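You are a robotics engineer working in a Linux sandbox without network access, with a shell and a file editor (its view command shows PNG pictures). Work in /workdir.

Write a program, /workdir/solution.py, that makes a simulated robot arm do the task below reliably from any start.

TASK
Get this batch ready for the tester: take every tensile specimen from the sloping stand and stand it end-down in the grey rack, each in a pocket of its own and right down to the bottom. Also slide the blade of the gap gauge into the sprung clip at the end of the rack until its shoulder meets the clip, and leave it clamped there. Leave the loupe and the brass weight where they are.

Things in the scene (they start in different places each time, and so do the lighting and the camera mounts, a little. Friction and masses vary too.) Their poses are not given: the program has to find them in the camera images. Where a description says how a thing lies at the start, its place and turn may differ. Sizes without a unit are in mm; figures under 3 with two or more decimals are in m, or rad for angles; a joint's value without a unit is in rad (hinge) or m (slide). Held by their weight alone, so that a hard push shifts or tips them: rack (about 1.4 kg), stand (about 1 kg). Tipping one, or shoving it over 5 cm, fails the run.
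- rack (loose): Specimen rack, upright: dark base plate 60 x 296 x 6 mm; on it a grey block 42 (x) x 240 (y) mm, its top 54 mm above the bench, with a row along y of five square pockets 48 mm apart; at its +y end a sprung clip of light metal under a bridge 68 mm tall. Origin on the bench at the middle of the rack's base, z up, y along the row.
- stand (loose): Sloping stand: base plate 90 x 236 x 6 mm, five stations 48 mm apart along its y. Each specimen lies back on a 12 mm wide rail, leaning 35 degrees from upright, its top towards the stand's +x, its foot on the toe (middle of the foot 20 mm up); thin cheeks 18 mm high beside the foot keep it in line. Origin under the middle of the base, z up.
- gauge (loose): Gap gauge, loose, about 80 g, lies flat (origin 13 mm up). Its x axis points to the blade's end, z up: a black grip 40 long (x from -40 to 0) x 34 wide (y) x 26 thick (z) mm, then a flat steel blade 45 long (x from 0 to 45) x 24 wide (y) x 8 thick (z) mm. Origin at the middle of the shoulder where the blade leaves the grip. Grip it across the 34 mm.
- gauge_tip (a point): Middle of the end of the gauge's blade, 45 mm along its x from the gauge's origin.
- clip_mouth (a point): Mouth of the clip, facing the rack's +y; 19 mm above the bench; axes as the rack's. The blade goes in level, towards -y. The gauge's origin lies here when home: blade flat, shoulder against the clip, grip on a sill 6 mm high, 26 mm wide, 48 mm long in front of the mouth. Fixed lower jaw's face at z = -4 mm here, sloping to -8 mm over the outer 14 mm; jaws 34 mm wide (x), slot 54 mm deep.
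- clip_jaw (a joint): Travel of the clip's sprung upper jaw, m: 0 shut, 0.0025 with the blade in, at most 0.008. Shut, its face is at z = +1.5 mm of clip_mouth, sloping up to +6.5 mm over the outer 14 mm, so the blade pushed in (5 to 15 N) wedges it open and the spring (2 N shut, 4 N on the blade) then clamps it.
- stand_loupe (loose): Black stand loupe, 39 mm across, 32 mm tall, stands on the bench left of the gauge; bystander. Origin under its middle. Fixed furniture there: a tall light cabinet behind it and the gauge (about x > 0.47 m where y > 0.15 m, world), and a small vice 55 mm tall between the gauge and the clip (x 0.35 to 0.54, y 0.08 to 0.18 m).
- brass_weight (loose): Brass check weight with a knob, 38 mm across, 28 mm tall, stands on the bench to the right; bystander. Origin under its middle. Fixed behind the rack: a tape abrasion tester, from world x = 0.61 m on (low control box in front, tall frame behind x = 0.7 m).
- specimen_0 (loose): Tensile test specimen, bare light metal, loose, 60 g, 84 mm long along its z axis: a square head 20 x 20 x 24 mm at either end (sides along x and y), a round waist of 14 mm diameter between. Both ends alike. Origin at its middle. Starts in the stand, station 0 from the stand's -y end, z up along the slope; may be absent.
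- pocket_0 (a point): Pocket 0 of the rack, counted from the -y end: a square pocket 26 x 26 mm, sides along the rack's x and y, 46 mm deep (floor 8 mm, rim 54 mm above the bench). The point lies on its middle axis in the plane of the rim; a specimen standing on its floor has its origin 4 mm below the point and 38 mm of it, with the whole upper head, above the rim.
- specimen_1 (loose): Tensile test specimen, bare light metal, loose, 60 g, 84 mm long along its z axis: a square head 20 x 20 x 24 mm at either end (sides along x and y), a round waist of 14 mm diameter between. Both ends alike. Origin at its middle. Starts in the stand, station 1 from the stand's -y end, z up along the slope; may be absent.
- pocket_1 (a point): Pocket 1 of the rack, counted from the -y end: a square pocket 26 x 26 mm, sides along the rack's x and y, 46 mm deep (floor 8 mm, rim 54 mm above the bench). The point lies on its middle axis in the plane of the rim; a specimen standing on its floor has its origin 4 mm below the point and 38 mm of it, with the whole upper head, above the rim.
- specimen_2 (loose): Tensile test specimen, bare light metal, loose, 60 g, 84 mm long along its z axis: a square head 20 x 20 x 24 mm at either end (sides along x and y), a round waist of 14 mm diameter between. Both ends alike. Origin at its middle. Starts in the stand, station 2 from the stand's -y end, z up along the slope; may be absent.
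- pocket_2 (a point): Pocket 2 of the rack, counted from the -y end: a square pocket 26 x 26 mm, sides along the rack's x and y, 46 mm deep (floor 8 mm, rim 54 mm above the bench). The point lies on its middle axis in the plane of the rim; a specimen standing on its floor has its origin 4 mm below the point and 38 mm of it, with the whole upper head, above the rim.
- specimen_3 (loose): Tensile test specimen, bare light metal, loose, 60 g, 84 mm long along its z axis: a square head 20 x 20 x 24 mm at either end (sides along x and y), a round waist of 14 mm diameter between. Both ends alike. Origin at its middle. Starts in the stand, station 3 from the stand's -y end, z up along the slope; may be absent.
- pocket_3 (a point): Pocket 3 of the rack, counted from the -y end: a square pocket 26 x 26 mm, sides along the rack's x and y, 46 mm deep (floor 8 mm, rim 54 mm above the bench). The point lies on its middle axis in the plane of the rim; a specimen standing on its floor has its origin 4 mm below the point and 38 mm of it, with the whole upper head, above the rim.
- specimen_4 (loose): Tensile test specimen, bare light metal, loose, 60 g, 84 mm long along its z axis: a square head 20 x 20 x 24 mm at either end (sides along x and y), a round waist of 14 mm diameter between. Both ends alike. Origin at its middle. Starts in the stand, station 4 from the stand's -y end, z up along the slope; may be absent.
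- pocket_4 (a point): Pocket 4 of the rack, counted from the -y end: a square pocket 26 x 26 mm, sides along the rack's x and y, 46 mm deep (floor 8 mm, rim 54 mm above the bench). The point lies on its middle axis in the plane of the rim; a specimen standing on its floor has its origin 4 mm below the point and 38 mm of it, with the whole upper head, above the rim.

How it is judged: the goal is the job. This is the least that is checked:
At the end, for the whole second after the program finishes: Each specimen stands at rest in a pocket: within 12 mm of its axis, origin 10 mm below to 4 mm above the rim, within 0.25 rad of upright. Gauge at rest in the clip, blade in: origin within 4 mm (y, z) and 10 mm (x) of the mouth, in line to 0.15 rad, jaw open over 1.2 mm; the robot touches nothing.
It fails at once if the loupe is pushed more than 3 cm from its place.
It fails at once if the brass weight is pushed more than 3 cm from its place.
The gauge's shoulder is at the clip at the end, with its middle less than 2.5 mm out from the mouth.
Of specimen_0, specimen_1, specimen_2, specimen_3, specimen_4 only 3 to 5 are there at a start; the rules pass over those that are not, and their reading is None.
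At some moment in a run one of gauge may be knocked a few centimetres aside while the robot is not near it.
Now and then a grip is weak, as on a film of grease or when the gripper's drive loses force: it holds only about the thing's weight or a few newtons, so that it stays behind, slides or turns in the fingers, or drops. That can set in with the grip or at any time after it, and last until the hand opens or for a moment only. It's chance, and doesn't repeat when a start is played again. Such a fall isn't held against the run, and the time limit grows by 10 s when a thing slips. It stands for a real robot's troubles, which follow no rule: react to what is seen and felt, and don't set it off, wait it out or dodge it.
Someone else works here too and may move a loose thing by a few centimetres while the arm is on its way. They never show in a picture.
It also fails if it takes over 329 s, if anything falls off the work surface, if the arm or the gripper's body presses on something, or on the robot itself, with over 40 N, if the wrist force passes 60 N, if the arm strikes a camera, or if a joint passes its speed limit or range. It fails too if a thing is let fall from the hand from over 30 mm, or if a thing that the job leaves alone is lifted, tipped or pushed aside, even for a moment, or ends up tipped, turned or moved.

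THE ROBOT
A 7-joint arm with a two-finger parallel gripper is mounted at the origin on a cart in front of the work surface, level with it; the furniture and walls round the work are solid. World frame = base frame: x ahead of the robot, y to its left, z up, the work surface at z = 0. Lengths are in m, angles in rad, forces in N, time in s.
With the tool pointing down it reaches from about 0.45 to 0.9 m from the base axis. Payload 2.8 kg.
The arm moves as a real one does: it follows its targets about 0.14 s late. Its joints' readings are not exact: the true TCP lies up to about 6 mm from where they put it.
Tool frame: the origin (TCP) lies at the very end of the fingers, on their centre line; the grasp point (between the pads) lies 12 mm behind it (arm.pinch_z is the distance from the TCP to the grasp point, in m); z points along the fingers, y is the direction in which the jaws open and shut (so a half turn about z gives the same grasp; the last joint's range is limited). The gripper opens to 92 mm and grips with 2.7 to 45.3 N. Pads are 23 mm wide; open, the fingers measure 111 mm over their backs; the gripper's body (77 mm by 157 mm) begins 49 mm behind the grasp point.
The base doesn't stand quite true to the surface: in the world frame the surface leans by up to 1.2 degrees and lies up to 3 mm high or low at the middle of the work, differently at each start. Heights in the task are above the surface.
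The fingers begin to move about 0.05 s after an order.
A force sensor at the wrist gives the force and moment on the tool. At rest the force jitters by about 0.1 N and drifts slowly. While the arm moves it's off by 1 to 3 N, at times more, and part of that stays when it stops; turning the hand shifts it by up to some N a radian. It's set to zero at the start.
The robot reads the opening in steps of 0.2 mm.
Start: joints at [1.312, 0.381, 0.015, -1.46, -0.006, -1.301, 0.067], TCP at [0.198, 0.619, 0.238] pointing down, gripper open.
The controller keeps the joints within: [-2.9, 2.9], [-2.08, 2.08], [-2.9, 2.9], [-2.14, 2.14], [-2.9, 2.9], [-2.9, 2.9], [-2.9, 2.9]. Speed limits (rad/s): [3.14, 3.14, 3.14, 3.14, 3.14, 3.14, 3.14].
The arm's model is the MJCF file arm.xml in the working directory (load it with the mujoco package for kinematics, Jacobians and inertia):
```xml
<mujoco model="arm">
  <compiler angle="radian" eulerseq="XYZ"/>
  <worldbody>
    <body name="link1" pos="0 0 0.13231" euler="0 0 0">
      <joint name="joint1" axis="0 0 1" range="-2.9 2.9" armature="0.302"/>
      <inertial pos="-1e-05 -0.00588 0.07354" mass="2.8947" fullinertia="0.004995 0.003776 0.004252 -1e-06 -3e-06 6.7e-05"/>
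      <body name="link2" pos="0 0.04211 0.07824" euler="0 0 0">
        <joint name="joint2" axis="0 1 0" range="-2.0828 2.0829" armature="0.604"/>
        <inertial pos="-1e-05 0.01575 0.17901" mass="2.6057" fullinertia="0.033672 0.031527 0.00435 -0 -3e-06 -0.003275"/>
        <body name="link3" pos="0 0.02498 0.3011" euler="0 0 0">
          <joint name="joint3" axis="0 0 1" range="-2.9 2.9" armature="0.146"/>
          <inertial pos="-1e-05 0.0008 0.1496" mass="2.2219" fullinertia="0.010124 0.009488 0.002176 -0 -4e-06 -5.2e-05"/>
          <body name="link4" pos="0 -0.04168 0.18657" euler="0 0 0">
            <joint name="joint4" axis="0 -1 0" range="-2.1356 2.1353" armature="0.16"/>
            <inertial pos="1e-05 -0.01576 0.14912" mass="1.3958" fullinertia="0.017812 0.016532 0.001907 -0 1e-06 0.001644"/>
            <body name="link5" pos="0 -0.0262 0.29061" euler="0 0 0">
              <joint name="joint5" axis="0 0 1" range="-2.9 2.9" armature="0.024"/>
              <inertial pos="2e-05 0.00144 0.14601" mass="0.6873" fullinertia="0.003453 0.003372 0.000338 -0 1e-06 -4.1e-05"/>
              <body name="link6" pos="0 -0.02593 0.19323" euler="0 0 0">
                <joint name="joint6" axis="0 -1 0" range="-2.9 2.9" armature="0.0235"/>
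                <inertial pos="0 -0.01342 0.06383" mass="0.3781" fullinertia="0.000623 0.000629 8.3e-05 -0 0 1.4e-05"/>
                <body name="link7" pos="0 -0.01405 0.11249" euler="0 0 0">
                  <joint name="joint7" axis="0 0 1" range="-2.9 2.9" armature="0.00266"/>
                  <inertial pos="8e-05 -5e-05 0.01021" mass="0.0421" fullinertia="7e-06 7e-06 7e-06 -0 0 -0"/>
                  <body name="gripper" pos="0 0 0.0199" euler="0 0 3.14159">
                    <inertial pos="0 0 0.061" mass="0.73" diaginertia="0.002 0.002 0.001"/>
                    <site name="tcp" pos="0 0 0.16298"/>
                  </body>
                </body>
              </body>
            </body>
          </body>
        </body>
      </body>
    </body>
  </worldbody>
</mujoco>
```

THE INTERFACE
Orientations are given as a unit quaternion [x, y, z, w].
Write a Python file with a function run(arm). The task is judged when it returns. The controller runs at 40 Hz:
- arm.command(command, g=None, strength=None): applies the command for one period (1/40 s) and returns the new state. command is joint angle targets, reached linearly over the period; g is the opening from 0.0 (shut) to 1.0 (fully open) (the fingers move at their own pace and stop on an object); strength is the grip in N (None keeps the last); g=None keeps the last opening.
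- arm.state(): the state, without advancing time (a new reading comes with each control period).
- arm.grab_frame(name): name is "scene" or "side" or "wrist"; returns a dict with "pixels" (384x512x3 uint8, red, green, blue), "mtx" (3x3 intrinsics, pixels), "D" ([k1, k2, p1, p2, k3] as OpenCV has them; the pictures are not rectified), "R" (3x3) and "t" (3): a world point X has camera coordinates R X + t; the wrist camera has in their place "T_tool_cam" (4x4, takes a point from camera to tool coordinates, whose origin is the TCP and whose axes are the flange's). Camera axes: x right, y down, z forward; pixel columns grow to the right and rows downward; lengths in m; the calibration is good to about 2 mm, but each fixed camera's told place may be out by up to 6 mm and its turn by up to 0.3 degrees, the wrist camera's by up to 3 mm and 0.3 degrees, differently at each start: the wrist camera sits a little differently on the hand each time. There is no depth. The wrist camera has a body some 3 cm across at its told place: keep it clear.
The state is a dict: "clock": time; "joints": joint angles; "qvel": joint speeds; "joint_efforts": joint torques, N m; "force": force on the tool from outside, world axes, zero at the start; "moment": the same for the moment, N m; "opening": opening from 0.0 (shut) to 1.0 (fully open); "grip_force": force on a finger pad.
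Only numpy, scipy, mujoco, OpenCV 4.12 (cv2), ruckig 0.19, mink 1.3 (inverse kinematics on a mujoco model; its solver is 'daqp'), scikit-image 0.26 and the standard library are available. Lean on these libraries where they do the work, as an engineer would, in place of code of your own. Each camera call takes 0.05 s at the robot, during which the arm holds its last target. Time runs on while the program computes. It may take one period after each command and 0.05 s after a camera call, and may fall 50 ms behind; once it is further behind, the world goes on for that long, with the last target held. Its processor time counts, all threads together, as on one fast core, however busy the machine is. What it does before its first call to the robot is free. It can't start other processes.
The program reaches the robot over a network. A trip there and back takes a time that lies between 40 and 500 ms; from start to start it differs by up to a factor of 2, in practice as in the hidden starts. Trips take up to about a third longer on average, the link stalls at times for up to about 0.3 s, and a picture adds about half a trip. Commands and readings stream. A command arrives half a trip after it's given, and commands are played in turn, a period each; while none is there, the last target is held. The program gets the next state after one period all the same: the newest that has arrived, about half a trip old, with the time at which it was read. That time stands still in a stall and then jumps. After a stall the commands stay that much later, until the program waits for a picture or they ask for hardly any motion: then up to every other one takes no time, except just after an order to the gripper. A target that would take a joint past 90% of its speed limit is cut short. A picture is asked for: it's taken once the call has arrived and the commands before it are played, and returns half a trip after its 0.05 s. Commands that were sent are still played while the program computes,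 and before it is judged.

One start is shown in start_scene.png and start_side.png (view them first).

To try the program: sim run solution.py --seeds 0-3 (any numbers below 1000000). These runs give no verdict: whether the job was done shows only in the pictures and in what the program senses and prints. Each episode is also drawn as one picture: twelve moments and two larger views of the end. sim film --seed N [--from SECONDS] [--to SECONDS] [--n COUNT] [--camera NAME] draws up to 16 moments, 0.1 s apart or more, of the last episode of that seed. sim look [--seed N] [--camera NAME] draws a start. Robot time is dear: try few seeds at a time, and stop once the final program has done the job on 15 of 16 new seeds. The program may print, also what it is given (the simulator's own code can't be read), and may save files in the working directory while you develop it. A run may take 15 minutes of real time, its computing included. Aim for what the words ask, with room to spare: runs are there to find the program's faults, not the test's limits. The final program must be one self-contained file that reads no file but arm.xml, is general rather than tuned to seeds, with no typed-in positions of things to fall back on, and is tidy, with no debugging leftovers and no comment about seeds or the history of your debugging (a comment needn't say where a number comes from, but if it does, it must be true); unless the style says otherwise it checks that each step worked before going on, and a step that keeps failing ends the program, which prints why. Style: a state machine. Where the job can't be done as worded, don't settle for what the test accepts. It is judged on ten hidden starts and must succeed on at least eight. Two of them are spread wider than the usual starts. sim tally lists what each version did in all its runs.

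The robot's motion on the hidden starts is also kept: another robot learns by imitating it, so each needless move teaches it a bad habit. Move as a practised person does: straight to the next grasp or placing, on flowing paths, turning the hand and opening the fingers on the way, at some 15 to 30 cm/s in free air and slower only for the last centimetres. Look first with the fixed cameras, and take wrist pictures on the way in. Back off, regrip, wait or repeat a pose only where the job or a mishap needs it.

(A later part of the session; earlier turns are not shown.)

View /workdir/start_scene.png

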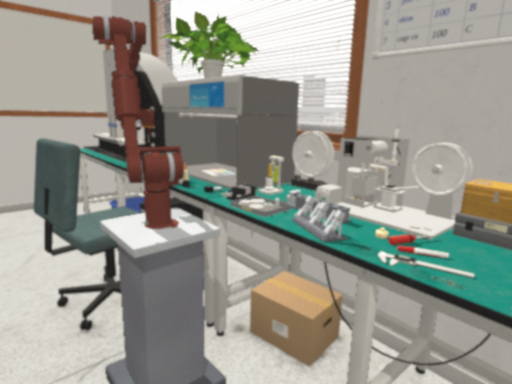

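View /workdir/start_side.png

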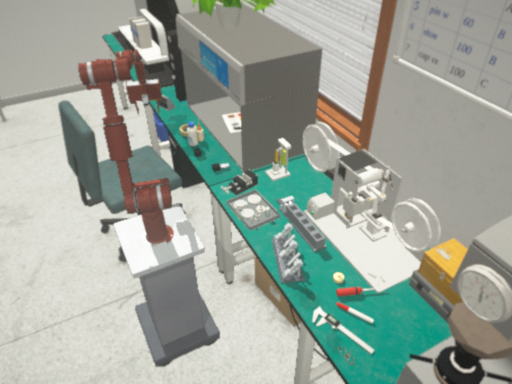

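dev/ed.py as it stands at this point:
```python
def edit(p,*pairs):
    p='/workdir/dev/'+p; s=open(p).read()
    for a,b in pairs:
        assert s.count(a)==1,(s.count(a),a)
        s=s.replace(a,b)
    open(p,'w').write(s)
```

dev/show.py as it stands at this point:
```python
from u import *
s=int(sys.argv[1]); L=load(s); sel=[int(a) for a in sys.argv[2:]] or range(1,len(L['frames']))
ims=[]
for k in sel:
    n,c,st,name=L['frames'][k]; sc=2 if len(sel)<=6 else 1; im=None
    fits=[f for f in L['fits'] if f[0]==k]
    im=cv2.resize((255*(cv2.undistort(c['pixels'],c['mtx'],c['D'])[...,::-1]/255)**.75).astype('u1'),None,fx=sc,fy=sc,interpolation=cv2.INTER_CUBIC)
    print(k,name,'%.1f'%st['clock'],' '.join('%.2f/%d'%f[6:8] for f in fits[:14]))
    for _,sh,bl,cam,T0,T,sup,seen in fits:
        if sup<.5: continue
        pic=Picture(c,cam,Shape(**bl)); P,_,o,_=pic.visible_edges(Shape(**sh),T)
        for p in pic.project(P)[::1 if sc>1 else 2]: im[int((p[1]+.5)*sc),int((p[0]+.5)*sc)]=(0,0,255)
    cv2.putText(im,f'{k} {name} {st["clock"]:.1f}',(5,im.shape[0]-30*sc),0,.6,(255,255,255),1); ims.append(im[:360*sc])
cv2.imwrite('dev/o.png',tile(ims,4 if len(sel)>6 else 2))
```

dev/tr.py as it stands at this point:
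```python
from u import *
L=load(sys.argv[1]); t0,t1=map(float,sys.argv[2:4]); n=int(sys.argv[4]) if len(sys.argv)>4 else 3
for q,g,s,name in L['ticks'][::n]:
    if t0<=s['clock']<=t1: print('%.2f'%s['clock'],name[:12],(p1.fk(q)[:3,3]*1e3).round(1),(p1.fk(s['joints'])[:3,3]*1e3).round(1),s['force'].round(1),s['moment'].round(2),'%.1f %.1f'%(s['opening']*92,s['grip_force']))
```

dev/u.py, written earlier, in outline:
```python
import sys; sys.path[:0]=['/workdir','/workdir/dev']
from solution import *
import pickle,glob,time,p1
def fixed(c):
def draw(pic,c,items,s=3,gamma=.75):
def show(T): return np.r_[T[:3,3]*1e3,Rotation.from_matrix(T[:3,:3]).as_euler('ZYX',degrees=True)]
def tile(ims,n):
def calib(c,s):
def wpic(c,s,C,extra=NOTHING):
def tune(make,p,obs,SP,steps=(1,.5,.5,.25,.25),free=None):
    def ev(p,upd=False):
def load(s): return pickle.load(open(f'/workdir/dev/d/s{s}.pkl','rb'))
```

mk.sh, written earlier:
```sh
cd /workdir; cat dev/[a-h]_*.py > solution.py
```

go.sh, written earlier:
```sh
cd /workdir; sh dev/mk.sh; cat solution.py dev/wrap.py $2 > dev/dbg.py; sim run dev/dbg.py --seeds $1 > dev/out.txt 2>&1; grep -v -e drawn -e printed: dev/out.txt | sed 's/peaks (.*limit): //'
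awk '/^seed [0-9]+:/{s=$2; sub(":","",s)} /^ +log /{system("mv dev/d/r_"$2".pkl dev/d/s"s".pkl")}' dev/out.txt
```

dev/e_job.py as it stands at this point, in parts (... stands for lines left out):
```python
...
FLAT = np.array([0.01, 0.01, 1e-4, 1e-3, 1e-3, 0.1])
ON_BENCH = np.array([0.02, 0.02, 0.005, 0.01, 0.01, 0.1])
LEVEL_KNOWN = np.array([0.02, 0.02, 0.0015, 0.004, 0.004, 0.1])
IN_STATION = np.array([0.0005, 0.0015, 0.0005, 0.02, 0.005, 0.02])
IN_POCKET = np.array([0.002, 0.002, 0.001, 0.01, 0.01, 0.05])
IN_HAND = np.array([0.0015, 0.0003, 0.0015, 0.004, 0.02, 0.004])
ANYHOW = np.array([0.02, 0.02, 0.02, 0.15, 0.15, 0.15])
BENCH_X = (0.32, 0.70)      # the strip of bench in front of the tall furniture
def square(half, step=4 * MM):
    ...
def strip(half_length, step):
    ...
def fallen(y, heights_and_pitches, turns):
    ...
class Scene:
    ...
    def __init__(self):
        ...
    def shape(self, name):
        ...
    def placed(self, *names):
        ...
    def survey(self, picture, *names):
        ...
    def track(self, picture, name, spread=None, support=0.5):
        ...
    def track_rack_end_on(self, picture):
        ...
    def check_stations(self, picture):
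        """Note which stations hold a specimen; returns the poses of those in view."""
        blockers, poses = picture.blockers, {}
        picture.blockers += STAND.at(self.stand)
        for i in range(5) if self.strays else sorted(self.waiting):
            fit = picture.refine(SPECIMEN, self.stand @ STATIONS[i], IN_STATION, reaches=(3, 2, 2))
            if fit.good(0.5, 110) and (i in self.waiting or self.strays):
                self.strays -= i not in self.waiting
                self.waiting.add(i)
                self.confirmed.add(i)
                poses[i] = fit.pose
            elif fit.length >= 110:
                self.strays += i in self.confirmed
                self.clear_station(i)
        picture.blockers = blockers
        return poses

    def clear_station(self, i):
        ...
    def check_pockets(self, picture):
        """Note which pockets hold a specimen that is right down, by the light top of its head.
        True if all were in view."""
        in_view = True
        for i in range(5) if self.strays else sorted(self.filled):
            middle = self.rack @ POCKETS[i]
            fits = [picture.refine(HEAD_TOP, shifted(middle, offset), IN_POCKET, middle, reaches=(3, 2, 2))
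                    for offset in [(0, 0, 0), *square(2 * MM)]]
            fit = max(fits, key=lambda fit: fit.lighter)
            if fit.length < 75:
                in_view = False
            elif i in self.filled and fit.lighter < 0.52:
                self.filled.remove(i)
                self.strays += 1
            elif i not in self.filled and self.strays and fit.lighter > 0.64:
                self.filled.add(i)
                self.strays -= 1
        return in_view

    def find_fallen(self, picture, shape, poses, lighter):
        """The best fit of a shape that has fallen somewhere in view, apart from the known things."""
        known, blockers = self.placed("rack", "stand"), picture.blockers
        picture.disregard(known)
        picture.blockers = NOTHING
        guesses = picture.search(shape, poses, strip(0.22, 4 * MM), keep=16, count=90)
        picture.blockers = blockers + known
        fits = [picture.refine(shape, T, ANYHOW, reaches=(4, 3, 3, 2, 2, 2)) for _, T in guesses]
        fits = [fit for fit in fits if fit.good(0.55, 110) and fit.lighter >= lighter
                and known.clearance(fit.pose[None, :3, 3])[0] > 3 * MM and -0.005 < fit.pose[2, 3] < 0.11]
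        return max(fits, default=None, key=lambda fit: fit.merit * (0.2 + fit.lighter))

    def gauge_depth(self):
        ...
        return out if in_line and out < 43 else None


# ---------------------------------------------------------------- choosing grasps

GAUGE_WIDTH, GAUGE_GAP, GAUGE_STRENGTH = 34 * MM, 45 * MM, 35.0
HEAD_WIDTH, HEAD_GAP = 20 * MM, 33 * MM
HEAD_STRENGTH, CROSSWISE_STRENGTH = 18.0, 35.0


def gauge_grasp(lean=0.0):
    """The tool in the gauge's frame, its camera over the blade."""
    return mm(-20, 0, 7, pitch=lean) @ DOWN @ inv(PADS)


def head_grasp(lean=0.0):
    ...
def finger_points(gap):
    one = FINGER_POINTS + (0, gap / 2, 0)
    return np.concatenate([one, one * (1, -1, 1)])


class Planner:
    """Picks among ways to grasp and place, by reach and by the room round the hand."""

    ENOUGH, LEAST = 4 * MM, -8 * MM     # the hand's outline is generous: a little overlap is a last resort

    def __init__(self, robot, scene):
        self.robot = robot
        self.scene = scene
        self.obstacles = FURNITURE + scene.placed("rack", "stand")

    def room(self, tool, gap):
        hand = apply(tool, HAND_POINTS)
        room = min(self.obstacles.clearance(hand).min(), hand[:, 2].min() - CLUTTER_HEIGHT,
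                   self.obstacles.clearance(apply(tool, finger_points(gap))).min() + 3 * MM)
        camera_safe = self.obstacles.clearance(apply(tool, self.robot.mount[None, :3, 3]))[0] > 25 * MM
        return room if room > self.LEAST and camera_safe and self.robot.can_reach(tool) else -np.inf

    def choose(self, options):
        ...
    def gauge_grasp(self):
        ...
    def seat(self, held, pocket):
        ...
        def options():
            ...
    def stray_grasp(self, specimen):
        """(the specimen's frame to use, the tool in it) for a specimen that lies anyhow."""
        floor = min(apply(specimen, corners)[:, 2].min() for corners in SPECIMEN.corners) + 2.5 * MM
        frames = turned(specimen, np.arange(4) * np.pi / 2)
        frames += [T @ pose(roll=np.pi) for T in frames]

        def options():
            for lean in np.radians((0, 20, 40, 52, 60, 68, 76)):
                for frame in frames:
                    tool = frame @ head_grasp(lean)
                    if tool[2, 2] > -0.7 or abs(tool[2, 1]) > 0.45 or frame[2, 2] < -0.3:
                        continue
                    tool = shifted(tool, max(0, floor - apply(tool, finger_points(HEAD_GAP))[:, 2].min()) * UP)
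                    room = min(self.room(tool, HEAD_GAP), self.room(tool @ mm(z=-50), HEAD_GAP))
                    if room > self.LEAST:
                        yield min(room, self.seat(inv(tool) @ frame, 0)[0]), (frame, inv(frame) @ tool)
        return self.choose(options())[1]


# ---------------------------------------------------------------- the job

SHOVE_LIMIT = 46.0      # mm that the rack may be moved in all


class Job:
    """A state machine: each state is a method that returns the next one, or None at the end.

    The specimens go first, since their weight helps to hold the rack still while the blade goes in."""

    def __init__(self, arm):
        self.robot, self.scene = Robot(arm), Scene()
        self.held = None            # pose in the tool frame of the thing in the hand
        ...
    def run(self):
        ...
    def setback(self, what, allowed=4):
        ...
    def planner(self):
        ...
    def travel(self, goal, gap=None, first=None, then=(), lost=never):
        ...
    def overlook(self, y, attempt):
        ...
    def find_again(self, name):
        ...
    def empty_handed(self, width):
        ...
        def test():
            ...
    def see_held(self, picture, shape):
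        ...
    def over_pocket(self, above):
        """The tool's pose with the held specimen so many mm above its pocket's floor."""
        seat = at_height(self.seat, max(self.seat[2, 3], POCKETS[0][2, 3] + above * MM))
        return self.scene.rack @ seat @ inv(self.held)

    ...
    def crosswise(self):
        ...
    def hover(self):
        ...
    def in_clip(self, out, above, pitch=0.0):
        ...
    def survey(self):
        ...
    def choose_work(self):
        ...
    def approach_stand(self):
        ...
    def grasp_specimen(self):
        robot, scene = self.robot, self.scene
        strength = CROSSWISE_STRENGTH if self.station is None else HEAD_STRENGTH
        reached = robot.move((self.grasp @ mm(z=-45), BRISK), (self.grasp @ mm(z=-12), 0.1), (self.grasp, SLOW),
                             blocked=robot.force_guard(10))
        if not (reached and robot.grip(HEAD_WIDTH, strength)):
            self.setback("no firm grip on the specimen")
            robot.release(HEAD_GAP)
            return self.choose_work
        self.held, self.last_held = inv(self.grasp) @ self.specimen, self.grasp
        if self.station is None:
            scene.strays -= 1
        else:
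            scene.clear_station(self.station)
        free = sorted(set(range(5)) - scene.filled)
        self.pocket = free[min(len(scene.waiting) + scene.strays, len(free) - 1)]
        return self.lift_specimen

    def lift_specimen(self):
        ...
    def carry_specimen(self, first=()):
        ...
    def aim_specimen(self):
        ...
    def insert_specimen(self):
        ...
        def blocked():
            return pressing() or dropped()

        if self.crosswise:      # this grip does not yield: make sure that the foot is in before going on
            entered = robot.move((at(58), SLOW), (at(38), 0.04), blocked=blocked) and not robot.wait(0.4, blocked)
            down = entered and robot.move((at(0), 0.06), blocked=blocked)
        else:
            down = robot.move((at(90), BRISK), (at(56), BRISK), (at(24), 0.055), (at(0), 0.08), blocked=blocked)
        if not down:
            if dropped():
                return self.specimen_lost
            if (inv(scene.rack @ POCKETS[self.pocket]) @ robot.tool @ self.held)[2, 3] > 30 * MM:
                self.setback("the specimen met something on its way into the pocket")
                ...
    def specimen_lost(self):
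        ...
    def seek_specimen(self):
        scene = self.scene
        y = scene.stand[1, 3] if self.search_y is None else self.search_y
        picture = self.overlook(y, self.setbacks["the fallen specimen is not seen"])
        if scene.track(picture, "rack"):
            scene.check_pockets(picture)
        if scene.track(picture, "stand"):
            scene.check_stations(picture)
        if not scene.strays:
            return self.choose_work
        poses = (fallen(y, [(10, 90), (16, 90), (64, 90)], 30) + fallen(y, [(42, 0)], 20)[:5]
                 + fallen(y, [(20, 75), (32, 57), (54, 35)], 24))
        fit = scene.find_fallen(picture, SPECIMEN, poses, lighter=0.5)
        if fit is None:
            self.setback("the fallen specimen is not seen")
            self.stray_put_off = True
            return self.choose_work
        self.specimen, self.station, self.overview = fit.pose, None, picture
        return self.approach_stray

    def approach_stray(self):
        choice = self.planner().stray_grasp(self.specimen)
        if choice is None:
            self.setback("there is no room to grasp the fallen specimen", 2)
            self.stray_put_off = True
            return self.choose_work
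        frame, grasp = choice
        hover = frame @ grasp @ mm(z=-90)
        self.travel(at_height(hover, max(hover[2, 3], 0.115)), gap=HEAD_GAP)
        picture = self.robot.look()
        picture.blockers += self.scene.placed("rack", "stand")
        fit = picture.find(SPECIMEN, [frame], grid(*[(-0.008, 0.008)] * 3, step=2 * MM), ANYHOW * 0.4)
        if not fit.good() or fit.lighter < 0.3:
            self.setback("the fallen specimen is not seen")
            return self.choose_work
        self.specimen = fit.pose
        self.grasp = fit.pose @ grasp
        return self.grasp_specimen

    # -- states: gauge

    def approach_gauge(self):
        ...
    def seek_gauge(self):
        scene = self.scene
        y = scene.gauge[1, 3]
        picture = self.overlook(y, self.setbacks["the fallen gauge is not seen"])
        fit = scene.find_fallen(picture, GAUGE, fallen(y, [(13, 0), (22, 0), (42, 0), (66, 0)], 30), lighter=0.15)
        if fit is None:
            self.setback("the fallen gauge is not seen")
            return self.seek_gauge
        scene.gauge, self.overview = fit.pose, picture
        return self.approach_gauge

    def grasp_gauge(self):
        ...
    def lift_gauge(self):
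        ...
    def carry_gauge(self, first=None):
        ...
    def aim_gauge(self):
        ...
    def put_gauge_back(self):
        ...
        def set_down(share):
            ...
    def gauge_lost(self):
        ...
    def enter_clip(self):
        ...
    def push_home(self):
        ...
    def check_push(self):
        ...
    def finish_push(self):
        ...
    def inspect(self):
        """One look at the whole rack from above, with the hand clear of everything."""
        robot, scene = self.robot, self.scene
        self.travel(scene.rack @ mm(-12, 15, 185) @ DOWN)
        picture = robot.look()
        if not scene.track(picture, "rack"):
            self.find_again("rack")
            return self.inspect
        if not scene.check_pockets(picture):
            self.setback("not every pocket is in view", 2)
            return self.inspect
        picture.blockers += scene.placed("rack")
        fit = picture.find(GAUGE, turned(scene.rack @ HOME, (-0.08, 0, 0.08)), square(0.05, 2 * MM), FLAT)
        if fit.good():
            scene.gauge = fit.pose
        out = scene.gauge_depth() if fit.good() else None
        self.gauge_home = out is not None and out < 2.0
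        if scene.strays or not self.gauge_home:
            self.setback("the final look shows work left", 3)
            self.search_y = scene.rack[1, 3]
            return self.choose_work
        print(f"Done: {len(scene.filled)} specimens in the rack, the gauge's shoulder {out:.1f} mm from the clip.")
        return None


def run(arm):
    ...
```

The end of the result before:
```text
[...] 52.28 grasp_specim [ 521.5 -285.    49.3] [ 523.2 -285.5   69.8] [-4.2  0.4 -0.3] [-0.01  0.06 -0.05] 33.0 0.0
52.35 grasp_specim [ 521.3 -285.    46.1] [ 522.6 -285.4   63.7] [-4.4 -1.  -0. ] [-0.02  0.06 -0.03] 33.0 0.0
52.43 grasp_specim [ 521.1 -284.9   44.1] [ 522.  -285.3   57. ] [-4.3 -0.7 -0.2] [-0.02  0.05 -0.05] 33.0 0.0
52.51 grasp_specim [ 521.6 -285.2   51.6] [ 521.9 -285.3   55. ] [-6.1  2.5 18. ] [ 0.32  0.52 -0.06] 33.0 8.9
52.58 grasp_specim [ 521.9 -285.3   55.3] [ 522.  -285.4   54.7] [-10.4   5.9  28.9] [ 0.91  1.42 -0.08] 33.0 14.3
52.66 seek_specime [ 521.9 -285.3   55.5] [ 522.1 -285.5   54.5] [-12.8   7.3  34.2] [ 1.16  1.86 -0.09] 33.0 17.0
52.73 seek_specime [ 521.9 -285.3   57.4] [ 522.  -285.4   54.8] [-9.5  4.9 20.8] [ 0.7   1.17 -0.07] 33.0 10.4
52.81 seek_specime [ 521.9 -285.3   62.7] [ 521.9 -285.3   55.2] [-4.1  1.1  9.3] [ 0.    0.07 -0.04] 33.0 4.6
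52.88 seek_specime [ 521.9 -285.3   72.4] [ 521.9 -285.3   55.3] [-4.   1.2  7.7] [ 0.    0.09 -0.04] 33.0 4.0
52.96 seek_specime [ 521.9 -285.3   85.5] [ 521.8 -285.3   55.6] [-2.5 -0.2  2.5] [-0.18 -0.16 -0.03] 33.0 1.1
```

```bash
cd /workdir && python - <<'E'
import sys; sys.path.insert(0,'dev')
from ed import edit
edit('e_job.py',
("""            if fit.good(0.5, 110) and (i in self.waiting or self.strays):""",
"""            if fit.good(0.46, 110) if i in self.waiting else self.strays and fit.good(0.57, 110):"""),
("""            fit = max(fits, key=lambda fit: fit.lighter)
""","""            fit = max(fits, key=lambda fit: fit.lighter)
            oblique = unit((picture.camera - middle)[:3, 3])[2] < np.cos(0.12)  # or a lit floor looks like a head
"""),
("self.strays and fit.lighter > 0.64:","self.strays and oblique and fit.lighter > 0.64:"),
("""    def find_fallen(self, picture, shape, poses, lighter):
        \"\"\"The best fit of a shape that has fallen somewhere in view, apart from the known things.\"\"\"
        known, blockers = self.placed("rack", "stand"), picture.blockers
""","""    def find_fallen(self, picture, shape, poses, support, length, lighter):
        \"\"\"The best fit of a shape that has fallen somewhere in view, apart from the known things.\"\"\"
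        known, blockers = self.placed("rack", "stand"), picture.blockers
        middles = np.array([corners.mean(0) for corners in shape.corners])
"""),
("""        fits = [fit for fit in fits if fit.good(0.55, 110) and fit.lighter >= lighter
                and known.clearance(fit.pose[None, :3, 3])[0] > 3 * MM and -0.005 < fit.pose[2, 3] < 0.11]""",
"""        fits = [fit for fit in fits if fit.good(support, length) and fit.lighter >= lighter
                and known.clearance(apply(fit.pose, middles)).min() > 2 * MM and -0.005 < fit.pose[2, 3] < 0.11]"""),
("scene.find_fallen(picture, SPECIMEN, poses, lighter=0.5)","scene.find_fallen(picture, SPECIMEN, poses, support=0.55, length=110, lighter=0.5)"),
("""        fit = scene.find_fallen(picture, GAUGE, fallen(y, [(13, 0), (22, 0), (42, 0), (66, 0)], 30), lighter=0.15)
        if fit is None:
            self.setback("the fallen gauge is not seen")
""","""        poses = fallen(y, [(13, 0), (22, 0), (42, 0), (66, 0)], 30)
        fit = scene.find_fallen(picture, GAUGE, poses, support=0.63, length=180, lighter=0.15)
        if fit is None:
            self.setback("the gauge is not seen lying flat")
"""),
("""self.setbacks["the fallen gauge is not seen"]""","""self.setbacks["the gauge is not seen lying flat"]"""),
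("""        strength = CROSSWISE_STRENGTH if self.station is None else HEAD_STRENGTH
        reached = robot.move((self.grasp @ mm(z=-45), BRISK), (self.grasp @ mm(z=-12), 0.1), (self.grasp, SLOW),
                             blocked=robot.force_guard(10))
""","""        strength, pace = (CROSSWISE_STRENGTH, 0.5) if self.station is None else (HEAD_STRENGTH, 1.0)
        reached = robot.move((self.grasp @ mm(z=-45), BRISK), (self.grasp @ mm(z=-12), 0.1 * pace),
                             (self.grasp, SLOW * pace), blocked=robot.force_guard(10))
"""),
("""        self.held, self.last_held = inv(self.grasp) @ self.specimen, self.grasp
""","""        self.held, self.last_held = inv(self.grasp) @ self.specimen, self.grasp
        self.setbacks[RIM_MET] = 0
"""),
("""self.setback("the specimen met something on its way into the pocket")""","self.setback(RIM_MET, len(PROBES) - 1)"),
("""        return self.scene.rack @ seat @ inv(self.held)
""","""        tool = self.scene.rack @ seat @ inv(self.held)
        further = PROBES[self.setbacks[RIM_MET]] * MM if self.crosswise else 0
        return shifted(tool, further * unit(tool[:3, 2] * (1, 1, 0)))
"""),
("""SHOVE_LIMIT = 46.0      # mm that the rack may be moved in all
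""","""SHOVE_LIMIT = 46.0      # mm that the rack may be moved in all
RIM_MET = "the specimen met the pocket's rim"
# A tilted hand judges distance along its line of sight poorly: mm further along it to aim, try by try.
PROBES = (1.5, 4.5, -2.0, 7.5, -5.0, 1.5)
"""),
("""        print(f"Done: {len(scene.filled)} specimens in the rack, the gauge's shoulder {out:.1f} mm from the clip.")""",
"""        print(f"Done: {len(scene.filled)} specimens in the rack and the gauge home (gap seen: {out:.1f} mm).")"""),
)
E
cat > dev/p_drop.py <<'E'

# forced mishaps (dev only)
def _hook(r,plan):
    k=[0]; t0=r.tick
    def tick():
        k[0]+=1
        if k[0] in plan: r.grip_order=plan[k[0]]; print('  forced',plan[k[0]],_show(r.tool))
        if k[0]==max(plan): r.tick=t0
        t0()
    r.tick=tick
_cs=Job.carry_specimen; _n=[0]
def carry_specimen(self,first=()):
    _n[0]+=1
    if _n[0]==2: _hook(self.robot,{36:(0.33,None),42:(0.0,None)})
    return _cs(self,first)
Job.carry_specimen=carry_specimen
_cg=Job.carry_gauge; _m=[0]
def carry_gauge(self,first=None):
    _m[0]+=1
    if _m[0]==1: _hook(self.robot,{30:(0.3685,2.7),42:(0.0,35.0)})
    return _cg(self,first)
Job.carry_gauge=carry_gauge
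E
sh dev/go.sh 8-10 dev/p_drop.py
```

```text
seed 8: stopped at 23.57 s: the force at the wrist passed 60 N (23.57 s, 3.4 s of it while the program computed)
  {'wrist_N': 61.13, 'joint_speed': 0.62}; upsets: ['rack was moved 16 mm at 4.5 s']
      forced (0.33, None) [439.0, -368.0, 133.3, -4.4, 34.7, 179.3]
      forced (0.0, None) [458.0, -356.3, 156.7, -3.7, 31.3, 179.7]
    16.9 s: the specimen slipped out of the hand
seed 9: ran (51.61 s, 12.4 s of it while the program computed)
  {'wrist_N': 39.69, 'joint_speed': 0.44}; upsets: ['rack was moved 22 mm at 4.2 s', 'gauge knocked at 43.6 s']
      forced (0.33, None) [443.1, -293.2, 145.5, 9.9, 33.9, 179.4]
      forced (0.0, None) [464.6, -287.9, 160.7, 8.5, 28.1, 178.6]
    15.6 s: the specimen slipped out of the hand
    22.7 s: no firm grip on the specimen
    29.5 s: no firm grip on the specimen
    36.7 s: no firm grip on the specimen
    43.3 s: no firm grip on the specimen
    Stopped: no firm grip on the specimen, 5 times.
    log 1799221625.468
seed 10: ran (58.13 s, 3.77 s of it while the program computed)
  {'wrist_N': 7.66, 'joint_speed': 0.46}; upsets: ['gauge knocked at 55.9 s']
      forced (0.33, None) [472.7, -478.2, 131.9, -3.7, 34.8, -179.5]
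      forced (0.0, None) [487.4, -467.8, 153.9, -3.7, 31.6, -179.5]
    16.9 s: the specimen slipped out of the hand
      forced (0.3685, 2.7) [375.7, 262.3, 33.6, -29.3, 0.3, 179.6]
      forced (0.0, 35.0) [377.1, 254.3, 98.8, -30.7, 0.2, 179.6]
      push: shoved 3.3 gauge [-0.6, -1.7, 0.5, 0.1, -0.1, -0.3] F [-0.6  0.6 -4.4]
    Done: 3 specimens in the rack and the gauge home (gap seen: -1.3 mm).
    log 1799221620.520
3 run
```

```bash
cd /workdir && cp dev/d/s9.pkl dev/d/s819.pkl; python dev/show.py 819 4 5 6 7 8 9 | cut -c1-120; python dev/tr.py 819 21.3 23 3; grep drawn dev/out.txt
```

View /workdir/dev/o.png

```bash
cd /workdir && sim film --seed 8 --from 17 --to 23.5 --n 12 --camera wrist
```

```text
4 seek_specimen 16.9 0.93/1680 0.46/1594 0.38/90 0.38/90 0.38/90 0.38/90 0.38/90 0.21/89 0.21/89 0.48/88 0.21/89 0.48/88
5 approach_stray 21.2 0.93/328
6 seek_specimen 24.6 0.95/1681 0.95/1681 0.38/90 0.38/90 0.38/90 0.38/90 0.38/90 0.23/89 0.23/89 0.48/89 0.23/89 0.48/89
7 approach_stray 28.1 0.92/372
8 seek_specimen 31.4 0.94/1679 0.47/1588 0.40/90 0.40/90 0.38/90 0.40/90 0.40/90 0.21/89 0.23/89 0.48/88 0.21/89 0.48/88
9 approach_stray 35.3 0.90/352
21.33 grasp_specim [ 423.  -293.6  112.5] [ 423.4 -292.8  115.2] [-2.3 -2.9 -0.3] [-0.03  0.12  0.07] 33.0 0.0
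21.42 grasp_specim [ 423.8 -293.4  107.5] [ 422.6 -294.   114.9] [-2.7 -2.7  0.1] [-0.07  0.15  0.07] 33.0 0.0
21.48 grasp_specim [ 425.  -293.    99.3] [ 422.7 -294.1  114.2] [-2.4 -2.5  0.2] [-0.05  0.13  0.07] 33.0 0.0
21.57 grasp_specim [ 426.6 -292.4   89. ] [ 423.5 -293.8  111.6] [-2.5 -2.8  0.1] [-0.03  0.1   0.06] 33.0 0.0
21.64 grasp_specim [ 428.2 -291.9   78. ] [ 424.  -293.8  106.7] [-2.9 -2.1 -0.1] [-0.03  0.13  0.07] 33.0 0.0
21.71 grasp_specim [ 429.9 -291.3   67.2] [ 424.8 -293.8  100.4] [-2.5 -2.9  0.3] [-0.04  0.14  0.07] 33.0 0.0
21.78 grasp_specim [ 431.5 -290.9   57.6] [ 426.4 -293.    91.1] [-1.6 -1.9  0.7] [-0.01  0.12  0.06] 33.0 0.0
21.87 grasp_specim [ 432.9 -290.6   50. ] [ 428.  -292.3   79.4] [-2.  -2.4  0.8] [-0.03  0.14  0.07] 33.0 0.0
21.93 grasp_specim [ 434.3 -290.4   44.5] [ 429.1 -291.8   71.1] [-2.4 -1.7  0.4] [-0.03  0.16  0.06] 33.0 0.0
22.01 grasp_specim [ 435.5 -290.3   40.4] [ 430.7 -291.1   60.2] [-2.4 -2.4  1.7] [-0.03  0.15  0.06] 33.0 0.0
22.09 grasp_specim [ 436.7 -290.3   36.8] [ 432.3 -290.6   51.3] [-2.6 -2.3 -0.1] [-0.03  0.17  0.07] 33.0 0.0
22.16 grasp_specim [ 437.9 -290.3   33.3] [ 433.5 -290.4   46. ] [-2.3 -2.4  0.5] [-0.02  0.16  0.07] 33.0 0.0
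22.23 grasp_specim [ 439.1 -290.2   29.7] [ 434.7 -290.4   42. ] [-2.2 -2.4 -0.2] [-0.02  0.15  0.06] 33.0 0.0
22.32 grasp_specim [ 440.4 -290.2   26.2] [ 436.2 -290.5   37.3] [-3.  -2.   0.2] [-0.01  0.16  0.08] 33.0 0.0
22.39 grasp_specim [ 441.5 -290.2   22.8] [ 436.9 -291.1   33.8] [-3.  -2.5  0.5] [-0.04  0.18  0.06] 33.0 0.0
22.47 grasp_specim [ 442.6 -290.1   19.6] [ 437.9 -291.9   31. ] [-1.6 -3.4  2. ] [-0.1   0.08  0.04] 33.0 0.1
22.54 grasp_specim [ 443.5 -290.1   17. ] [ 439.6 -290.6   26.8] [-2.1 -2.1  0.6] [-0.04  0.16  0.06] 33.0 0.0
22.62 grasp_specim [ 444.2 -290.1   14.9] [ 442.1 -288.7   23.3] [-5.9  0.5  9.8] [-0.34  0.1  -0.02] 33.0 0.0
22.68 grasp_specim [ 442.1 -288.7   23.3] [ 443.1 -290.7   22.6] [-7.9  3.9 21.9] [-0.35 -0.15  0.04] 32.9 4.8
22.76 seek_specime [ 442.1 -288.7   23.4] [ 445.2 -292.6   22.3] [-8.8  3.4 27.7] [-0.62 -0.23 -0.04] 32.9 4.3
22.84 seek_specime [ 442.1 -288.7   24.4] [ 446.7 -293.8   22.4] [-3.6 -2.4 12.6] [-0.53 -0.23  0.03] 32.9 1.2
22.92 seek_specime [ 442.1 -288.7   28.4] [ 445.7 -291.5   22.7] [-2.9 -1.6  3.1] [-0.17 -0.    0.08] 33.0 0.0
22.98 seek_specime [ 442.1 -288.7   36.7] [ 444.8 -289.8   22.8] [-1.7 -1.7  2.1] [-0.16  0.01  0.07] 33.0 0.0
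seed 8 drawn, picture: /workdir/pics/film_54_8.png
seed 9 drawn, picture: /workdir/pics/film_54_9.png
seed 10 drawn, picture: /workdir/pics/film_54_10.png
```

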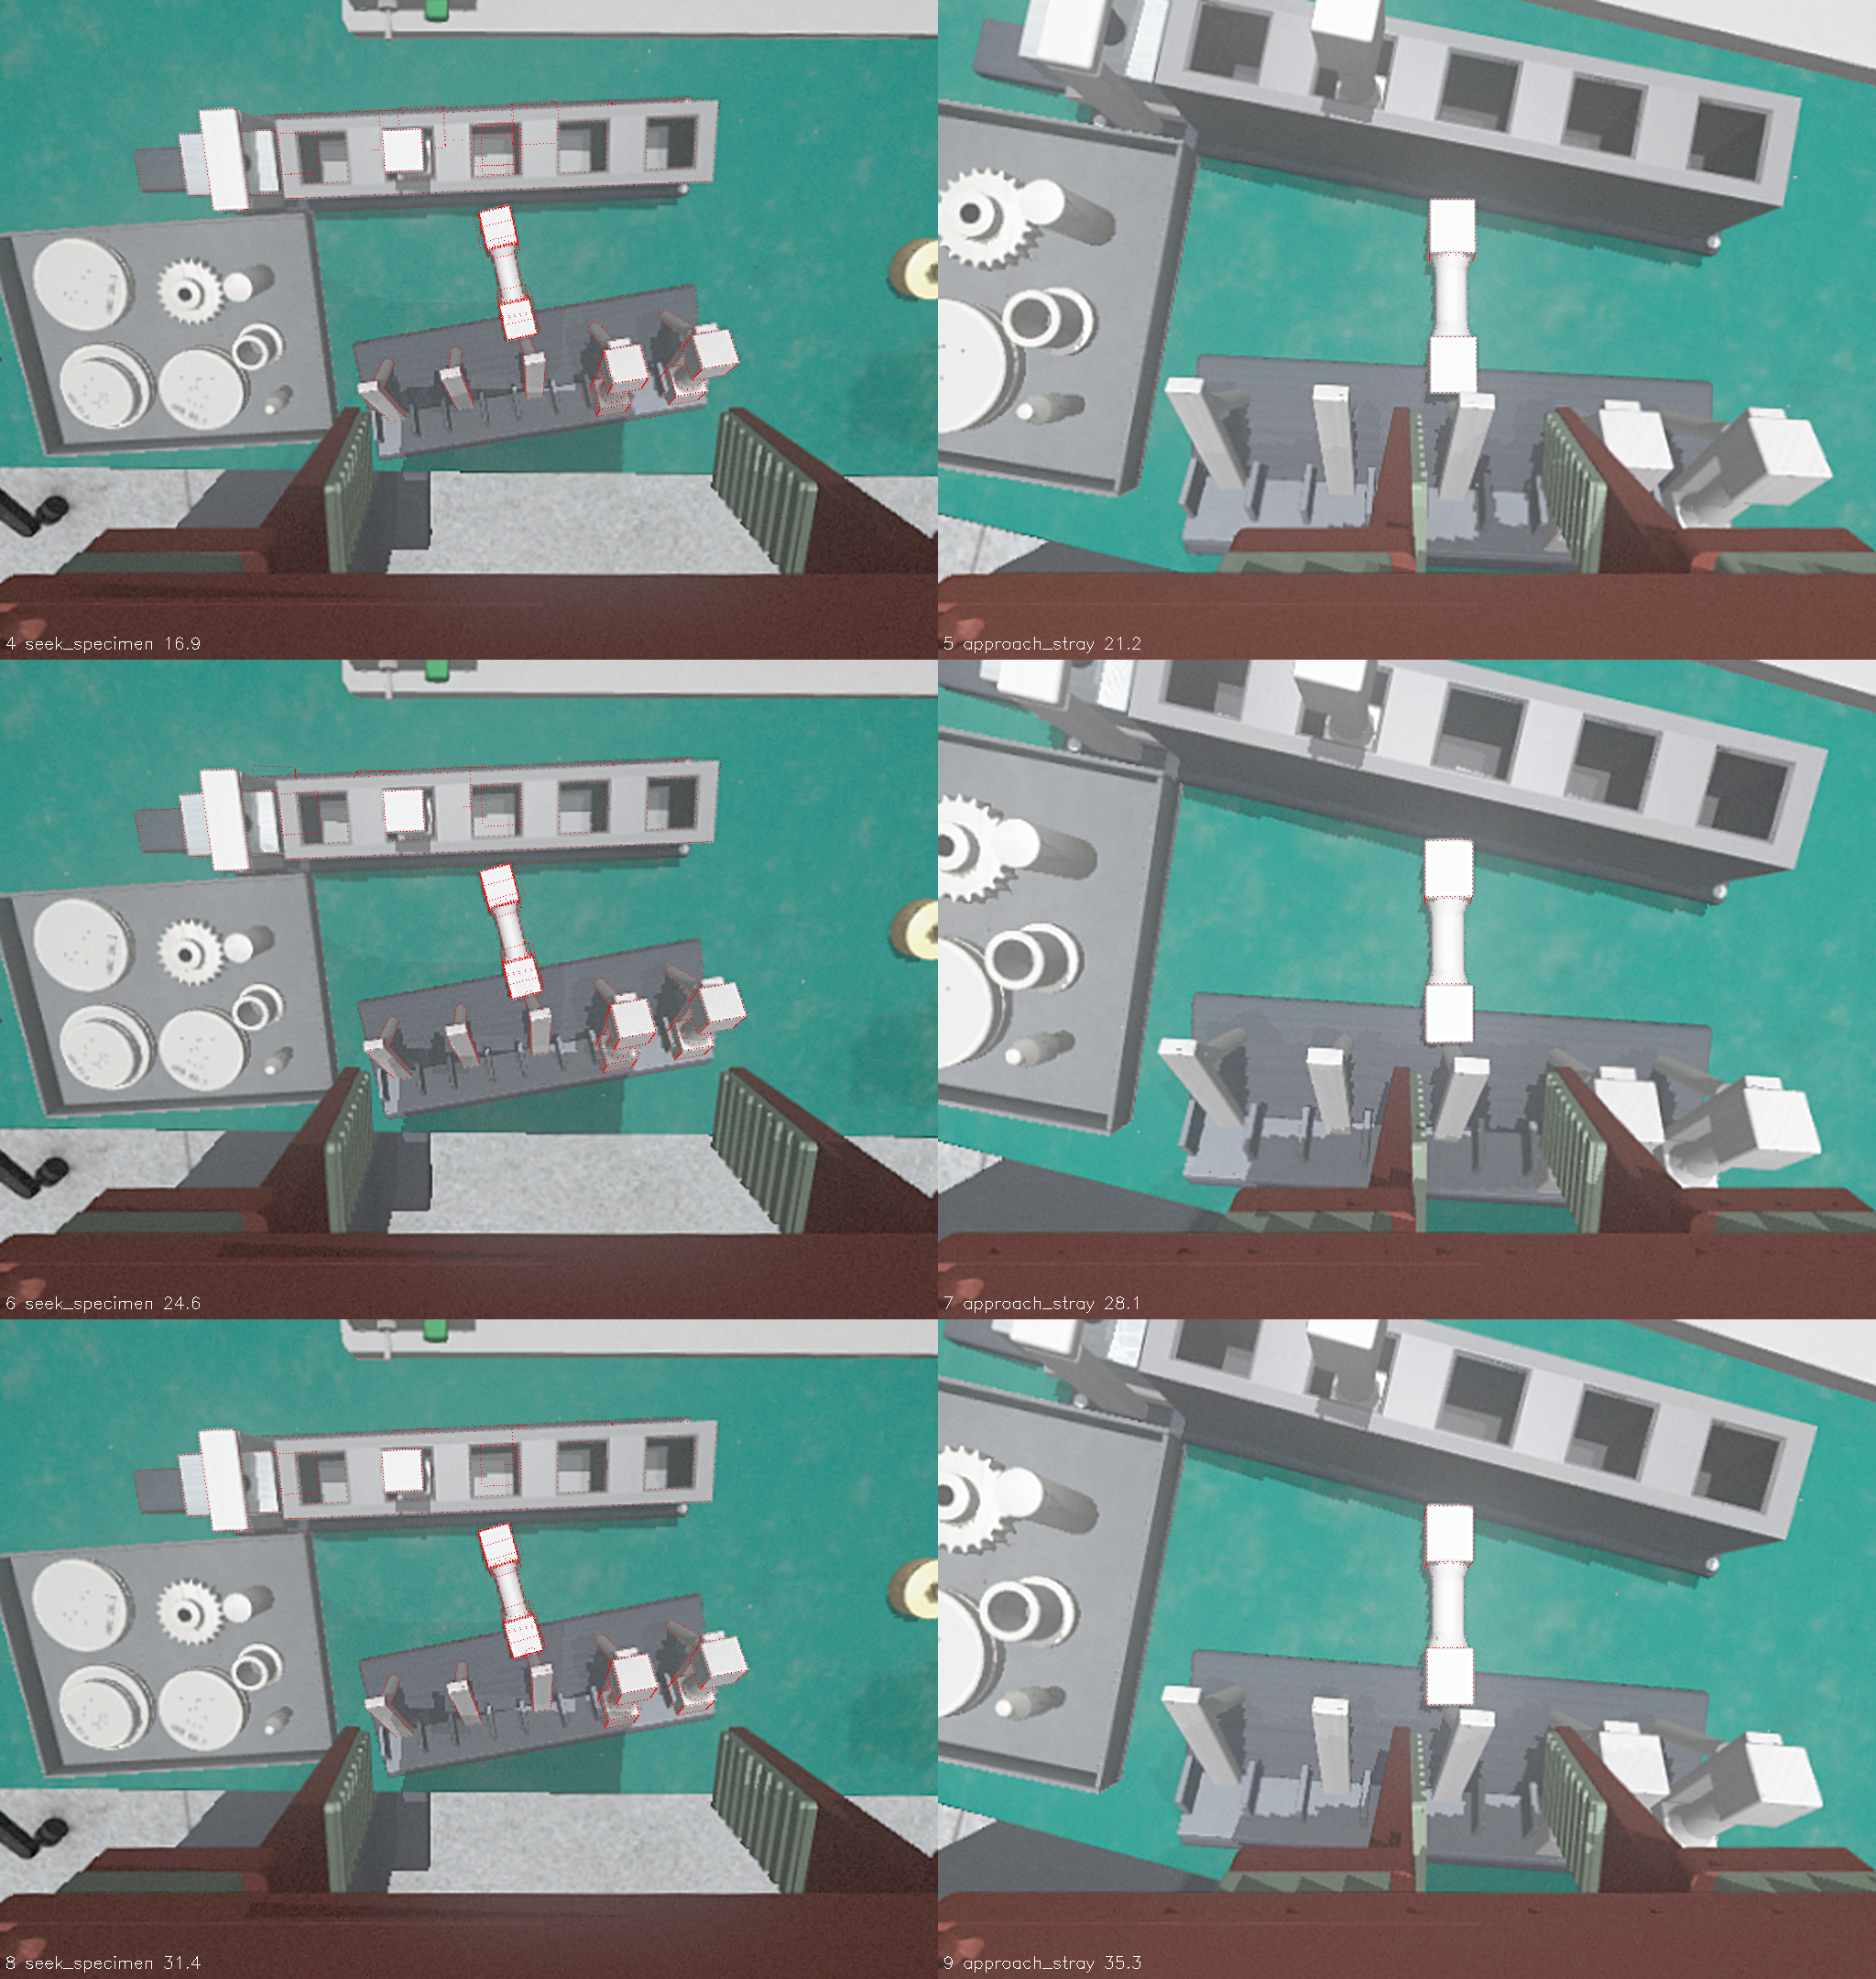

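```text
picture: /workdir/pics/part_1_8.png
```

View /workdir/pics/part_1_8.png

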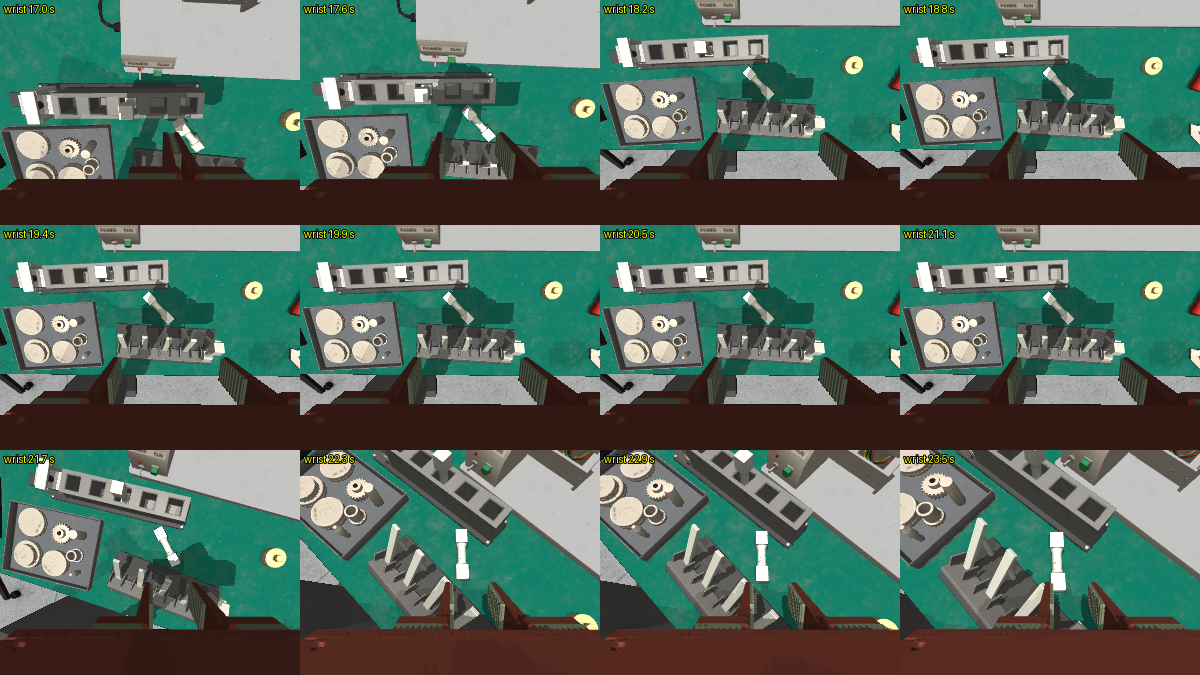

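```bash
cd /workdir && python - <<'E'
import sys; sys.path.insert(0,'dev')
from ed import edit
edit('e_job.py',
("""    ENOUGH, LEAST = 4 * MM, -8 * MM     # the hand's outline is generous: a little overlap is a last resort
""","""    ENOUGH, LEAST = 4 * MM, -8 * MM     # the furniture's outline is generous: a little overlap is a last resort
"""),
("""        self.obstacles = FURNITURE + scene.placed("rack", "stand")

    def room(self, tool, gap):
        hand = apply(tool, HAND_POINTS)
        room = min(self.obstacles.clearance(hand).min(), hand[:, 2].min() - CLUTTER_HEIGHT,
                   self.obstacles.clearance(apply(tool, finger_points(gap))).min() + 3 * MM)
        camera_safe = self.obstacles.clearance(apply(tool, self.robot.mount[None, :3, 3]))[0] > 25 * MM
        return room if room > self.LEAST and camera_safe and self.robot.can_reach(tool) else -np.inf
""","""        self.things = scene.placed("rack", "stand")

    def room(self, tool, gap, run_up=0):
        \"\"\"The least clearance at the pose and on the last mm of the way to it; minus infinity if it won't do.\"\"\"
        room = np.inf
        for T in (tool @ mm(z=-back) for back in range(0, run_up + 1, 12)):
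            hand, camera = apply(T, HAND_POINTS), apply(T, self.robot.mount[None, :3, 3])
            points = np.concatenate([hand, apply(T, finger_points(gap))])
            exact = self.things.clearance(points).min()
            room = min(room, exact, FURNITURE.clearance(points).min(), hand[:, 2].min() - CLUTTER_HEIGHT)
            if exact < MM or room < self.LEAST or (FURNITURE + self.things).clearance(camera)[0] < 25 * MM:
                return -np.inf
        return room if self.robot.can_reach(tool) else -np.inf
"""),
("""        floor = min(apply(specimen, corners)[:, 2].min() for corners in SPECIMEN.corners) + 2.5 * MM
""","""        floor = min(apply(specimen, corners)[:, 2].min() for corners in SPECIMEN.corners)
"""),
("""            for lean in np.radians((0, 20, 40, 52, 60, 68, 76)):
                for frame in frames:
                    tool = frame @ head_grasp(lean)
                    if tool[2, 2] > -0.7 or abs(tool[2, 1]) > 0.45 or frame[2, 2] < -0.3:
                        continue
                    tool = shifted(tool, max(0, floor - apply(tool, finger_points(HEAD_GAP))[:, 2].min()) * UP)
                    room = min(self.room(tool, HEAD_GAP), self.room(tool @ mm(z=-50), HEAD_GAP))
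                    if room > self.LEAST:
                        yield min(room, self.seat(inv(tool) @ frame, 0)[0]), (frame, inv(frame) @ tool)
""","""            leans = np.radians((0, 20, 40, 52, 60, 68, 76, 84))
            for tips, lean, frame in itertools.product((floor + 2.5 * MM, floor + 8 * MM), leans, frames):
                tool = frame @ head_grasp(lean)
                if tool[2, 2] > -0.7 or abs(tool[2, 1]) > 0.45 or frame[2, 2] < -0.3:
                    continue
                tool = shifted(tool, max(0, tips - apply(tool, finger_points(HEAD_GAP))[:, 2].min()) * UP)
                room = self.room(tool, HEAD_GAP, STRAY_RUN_UP)
                if room > self.LEAST:
                    yield min(room, self.seat(inv(tool) @ frame, 0)[0]), (frame, inv(frame) @ tool)
"""),
("""HEAD_STRENGTH, CROSSWISE_STRENGTH = 18.0, 35.0
""","""HEAD_STRENGTH, CROSSWISE_STRENGTH = 18.0, 35.0
STRAY_RUN_UP = 96       # mm
"""),
("""        hover = frame @ grasp @ mm(z=-90)
        self.travel(at_height(hover, max(hover[2, 3], 0.115)), gap=HEAD_GAP)
        picture = self.robot.look()
        picture.blockers += self.scene.placed("rack", "stand")
""","""        hover = frame @ grasp @ mm(z=-STRAY_RUN_UP)
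        self.travel(at_height(hover, max(hover[2, 3], 0.15)), then=[(hover, BRISK)], gap=HEAD_GAP)
        picture = self.robot.look()
        self.scene.track(picture, "rack", support=0.6)
        self.scene.track(picture, "stand", support=0.6)
        picture.blockers += self.scene.placed("rack", "stand")
"""),
("""        self.grasp = fit.pose @ grasp
        return self.grasp_specimen
""","""        self.grasp = fit.pose @ grasp
        if self.planner().room(self.grasp, HEAD_GAP, STRAY_RUN_UP) == -np.inf:
            self.setback("the fallen specimen needs another grasp")
            return self.approach_stray
        return self.grasp_specimen
"""),
("""        reached = robot.move((self.grasp @ mm(z=-45), BRISK), (self.grasp @ mm(z=-12), 0.1 * pace),
""","""        reached = robot.move((self.grasp @ mm(z=-45), BRISK * pace), (self.grasp @ mm(z=-12), 0.1 * pace),
"""),
)
E
sh dev/mk.sh; cat > dev/t21.py <<'E'
from u import *
class A:
    def state(s): return dict(joints=[1.312, 0.381, 0.015, -1.46, -0.006, -1.301, 0.067])
rng=np.random.default_rng(0)
for s in (819,814,816,817,10):
    L=load(s); n=[x for x in L['notes'] if x[0]=='seek_specimen'][0]; d=n[3]
    r=Robot(A()); r.mount=n[4]; sc=Scene()
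    for k in ('rack','stand','gauge','filled','waiting'): setattr(sc,k,d[k])
    t=time.time(); c=Planner(r,sc).stray_grasp(d['specimen']); print(s,'logged',c and show(c[1]),'%.1fs'%(time.time()-t), 'gap',sc.rack[0,3]-sc.stand[0,3])
    res=[]
    while len(res)<14:
        T=pose((rng.uniform(sc.stand[0,3]+.03,sc.rack[0,3]-.03),sc.stand[1,3]+rng.uniform(-.1,.17),.011+sc.rack[2,3]),rng.normal()*.6,np.pi/2)
        sc.filled,sc.waiting={3},{0,1}
        if Planner(r,sc).things.clearance(np.concatenate([apply(T,c) for c in SPECIMEN.corners])).min()<-.003: continue
        a=Planner(r,sc).stray_grasp(T) is not None
        sc.filled,sc.waiting={1,2,3},set()
        b=a or Planner(r,sc).stray_grasp(T) is not None
        P=Planner(r,sc); sc.filled,sc.waiting={3},{0,1}; P2=Planner(r,sc)
        v=b or any(Q.room(shifted(T@pose(yaw=np.pi/2*q)@mm(z=z,pitch=l)@DOWN@inv(PADS),.011*UP),.03,96)>-1 for Q in (P,P2) for q in (0,2) for z in (-30,-15,0,15,30) for l in np.radians((75,90,105,-75,-90,-105)) if (T@pose(yaw=np.pi/2*q)@mm(pitch=l)@DOWN)[2,2]<-.7)
        res.append((a,b,v))
    print('   ',np.mean(res,0))
E
time python dev/t21.py
```

```text
819 logged None 0.0s gap 0.14600862805242643
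    [0.29 0.29 0.79]
814 logged [ -7.06  -0.04  25.71   0.    68.   180.  ] 0.0s gap 0.1592435018410277
    [0.79 0.79 0.79]
816 logged [ -8.24  -0.11  27.26   0.    76.   180.  ] 0.0s gap 0.14098579218585722
    [0.5  0.57 0.64]
817 logged [  0.   0.  18.   0.   0. 180.] 0.0s gap 0.12291063903916216
    [0.21 0.21 0.36]
10 logged [-10.39   0.    24.     0.    60.   180.  ] 0.0s gap 0.12134001447740583
    [0.57 0.64 0.71]

real	0m4.473s
user	0m4.882s
sys	0m0.130s
```

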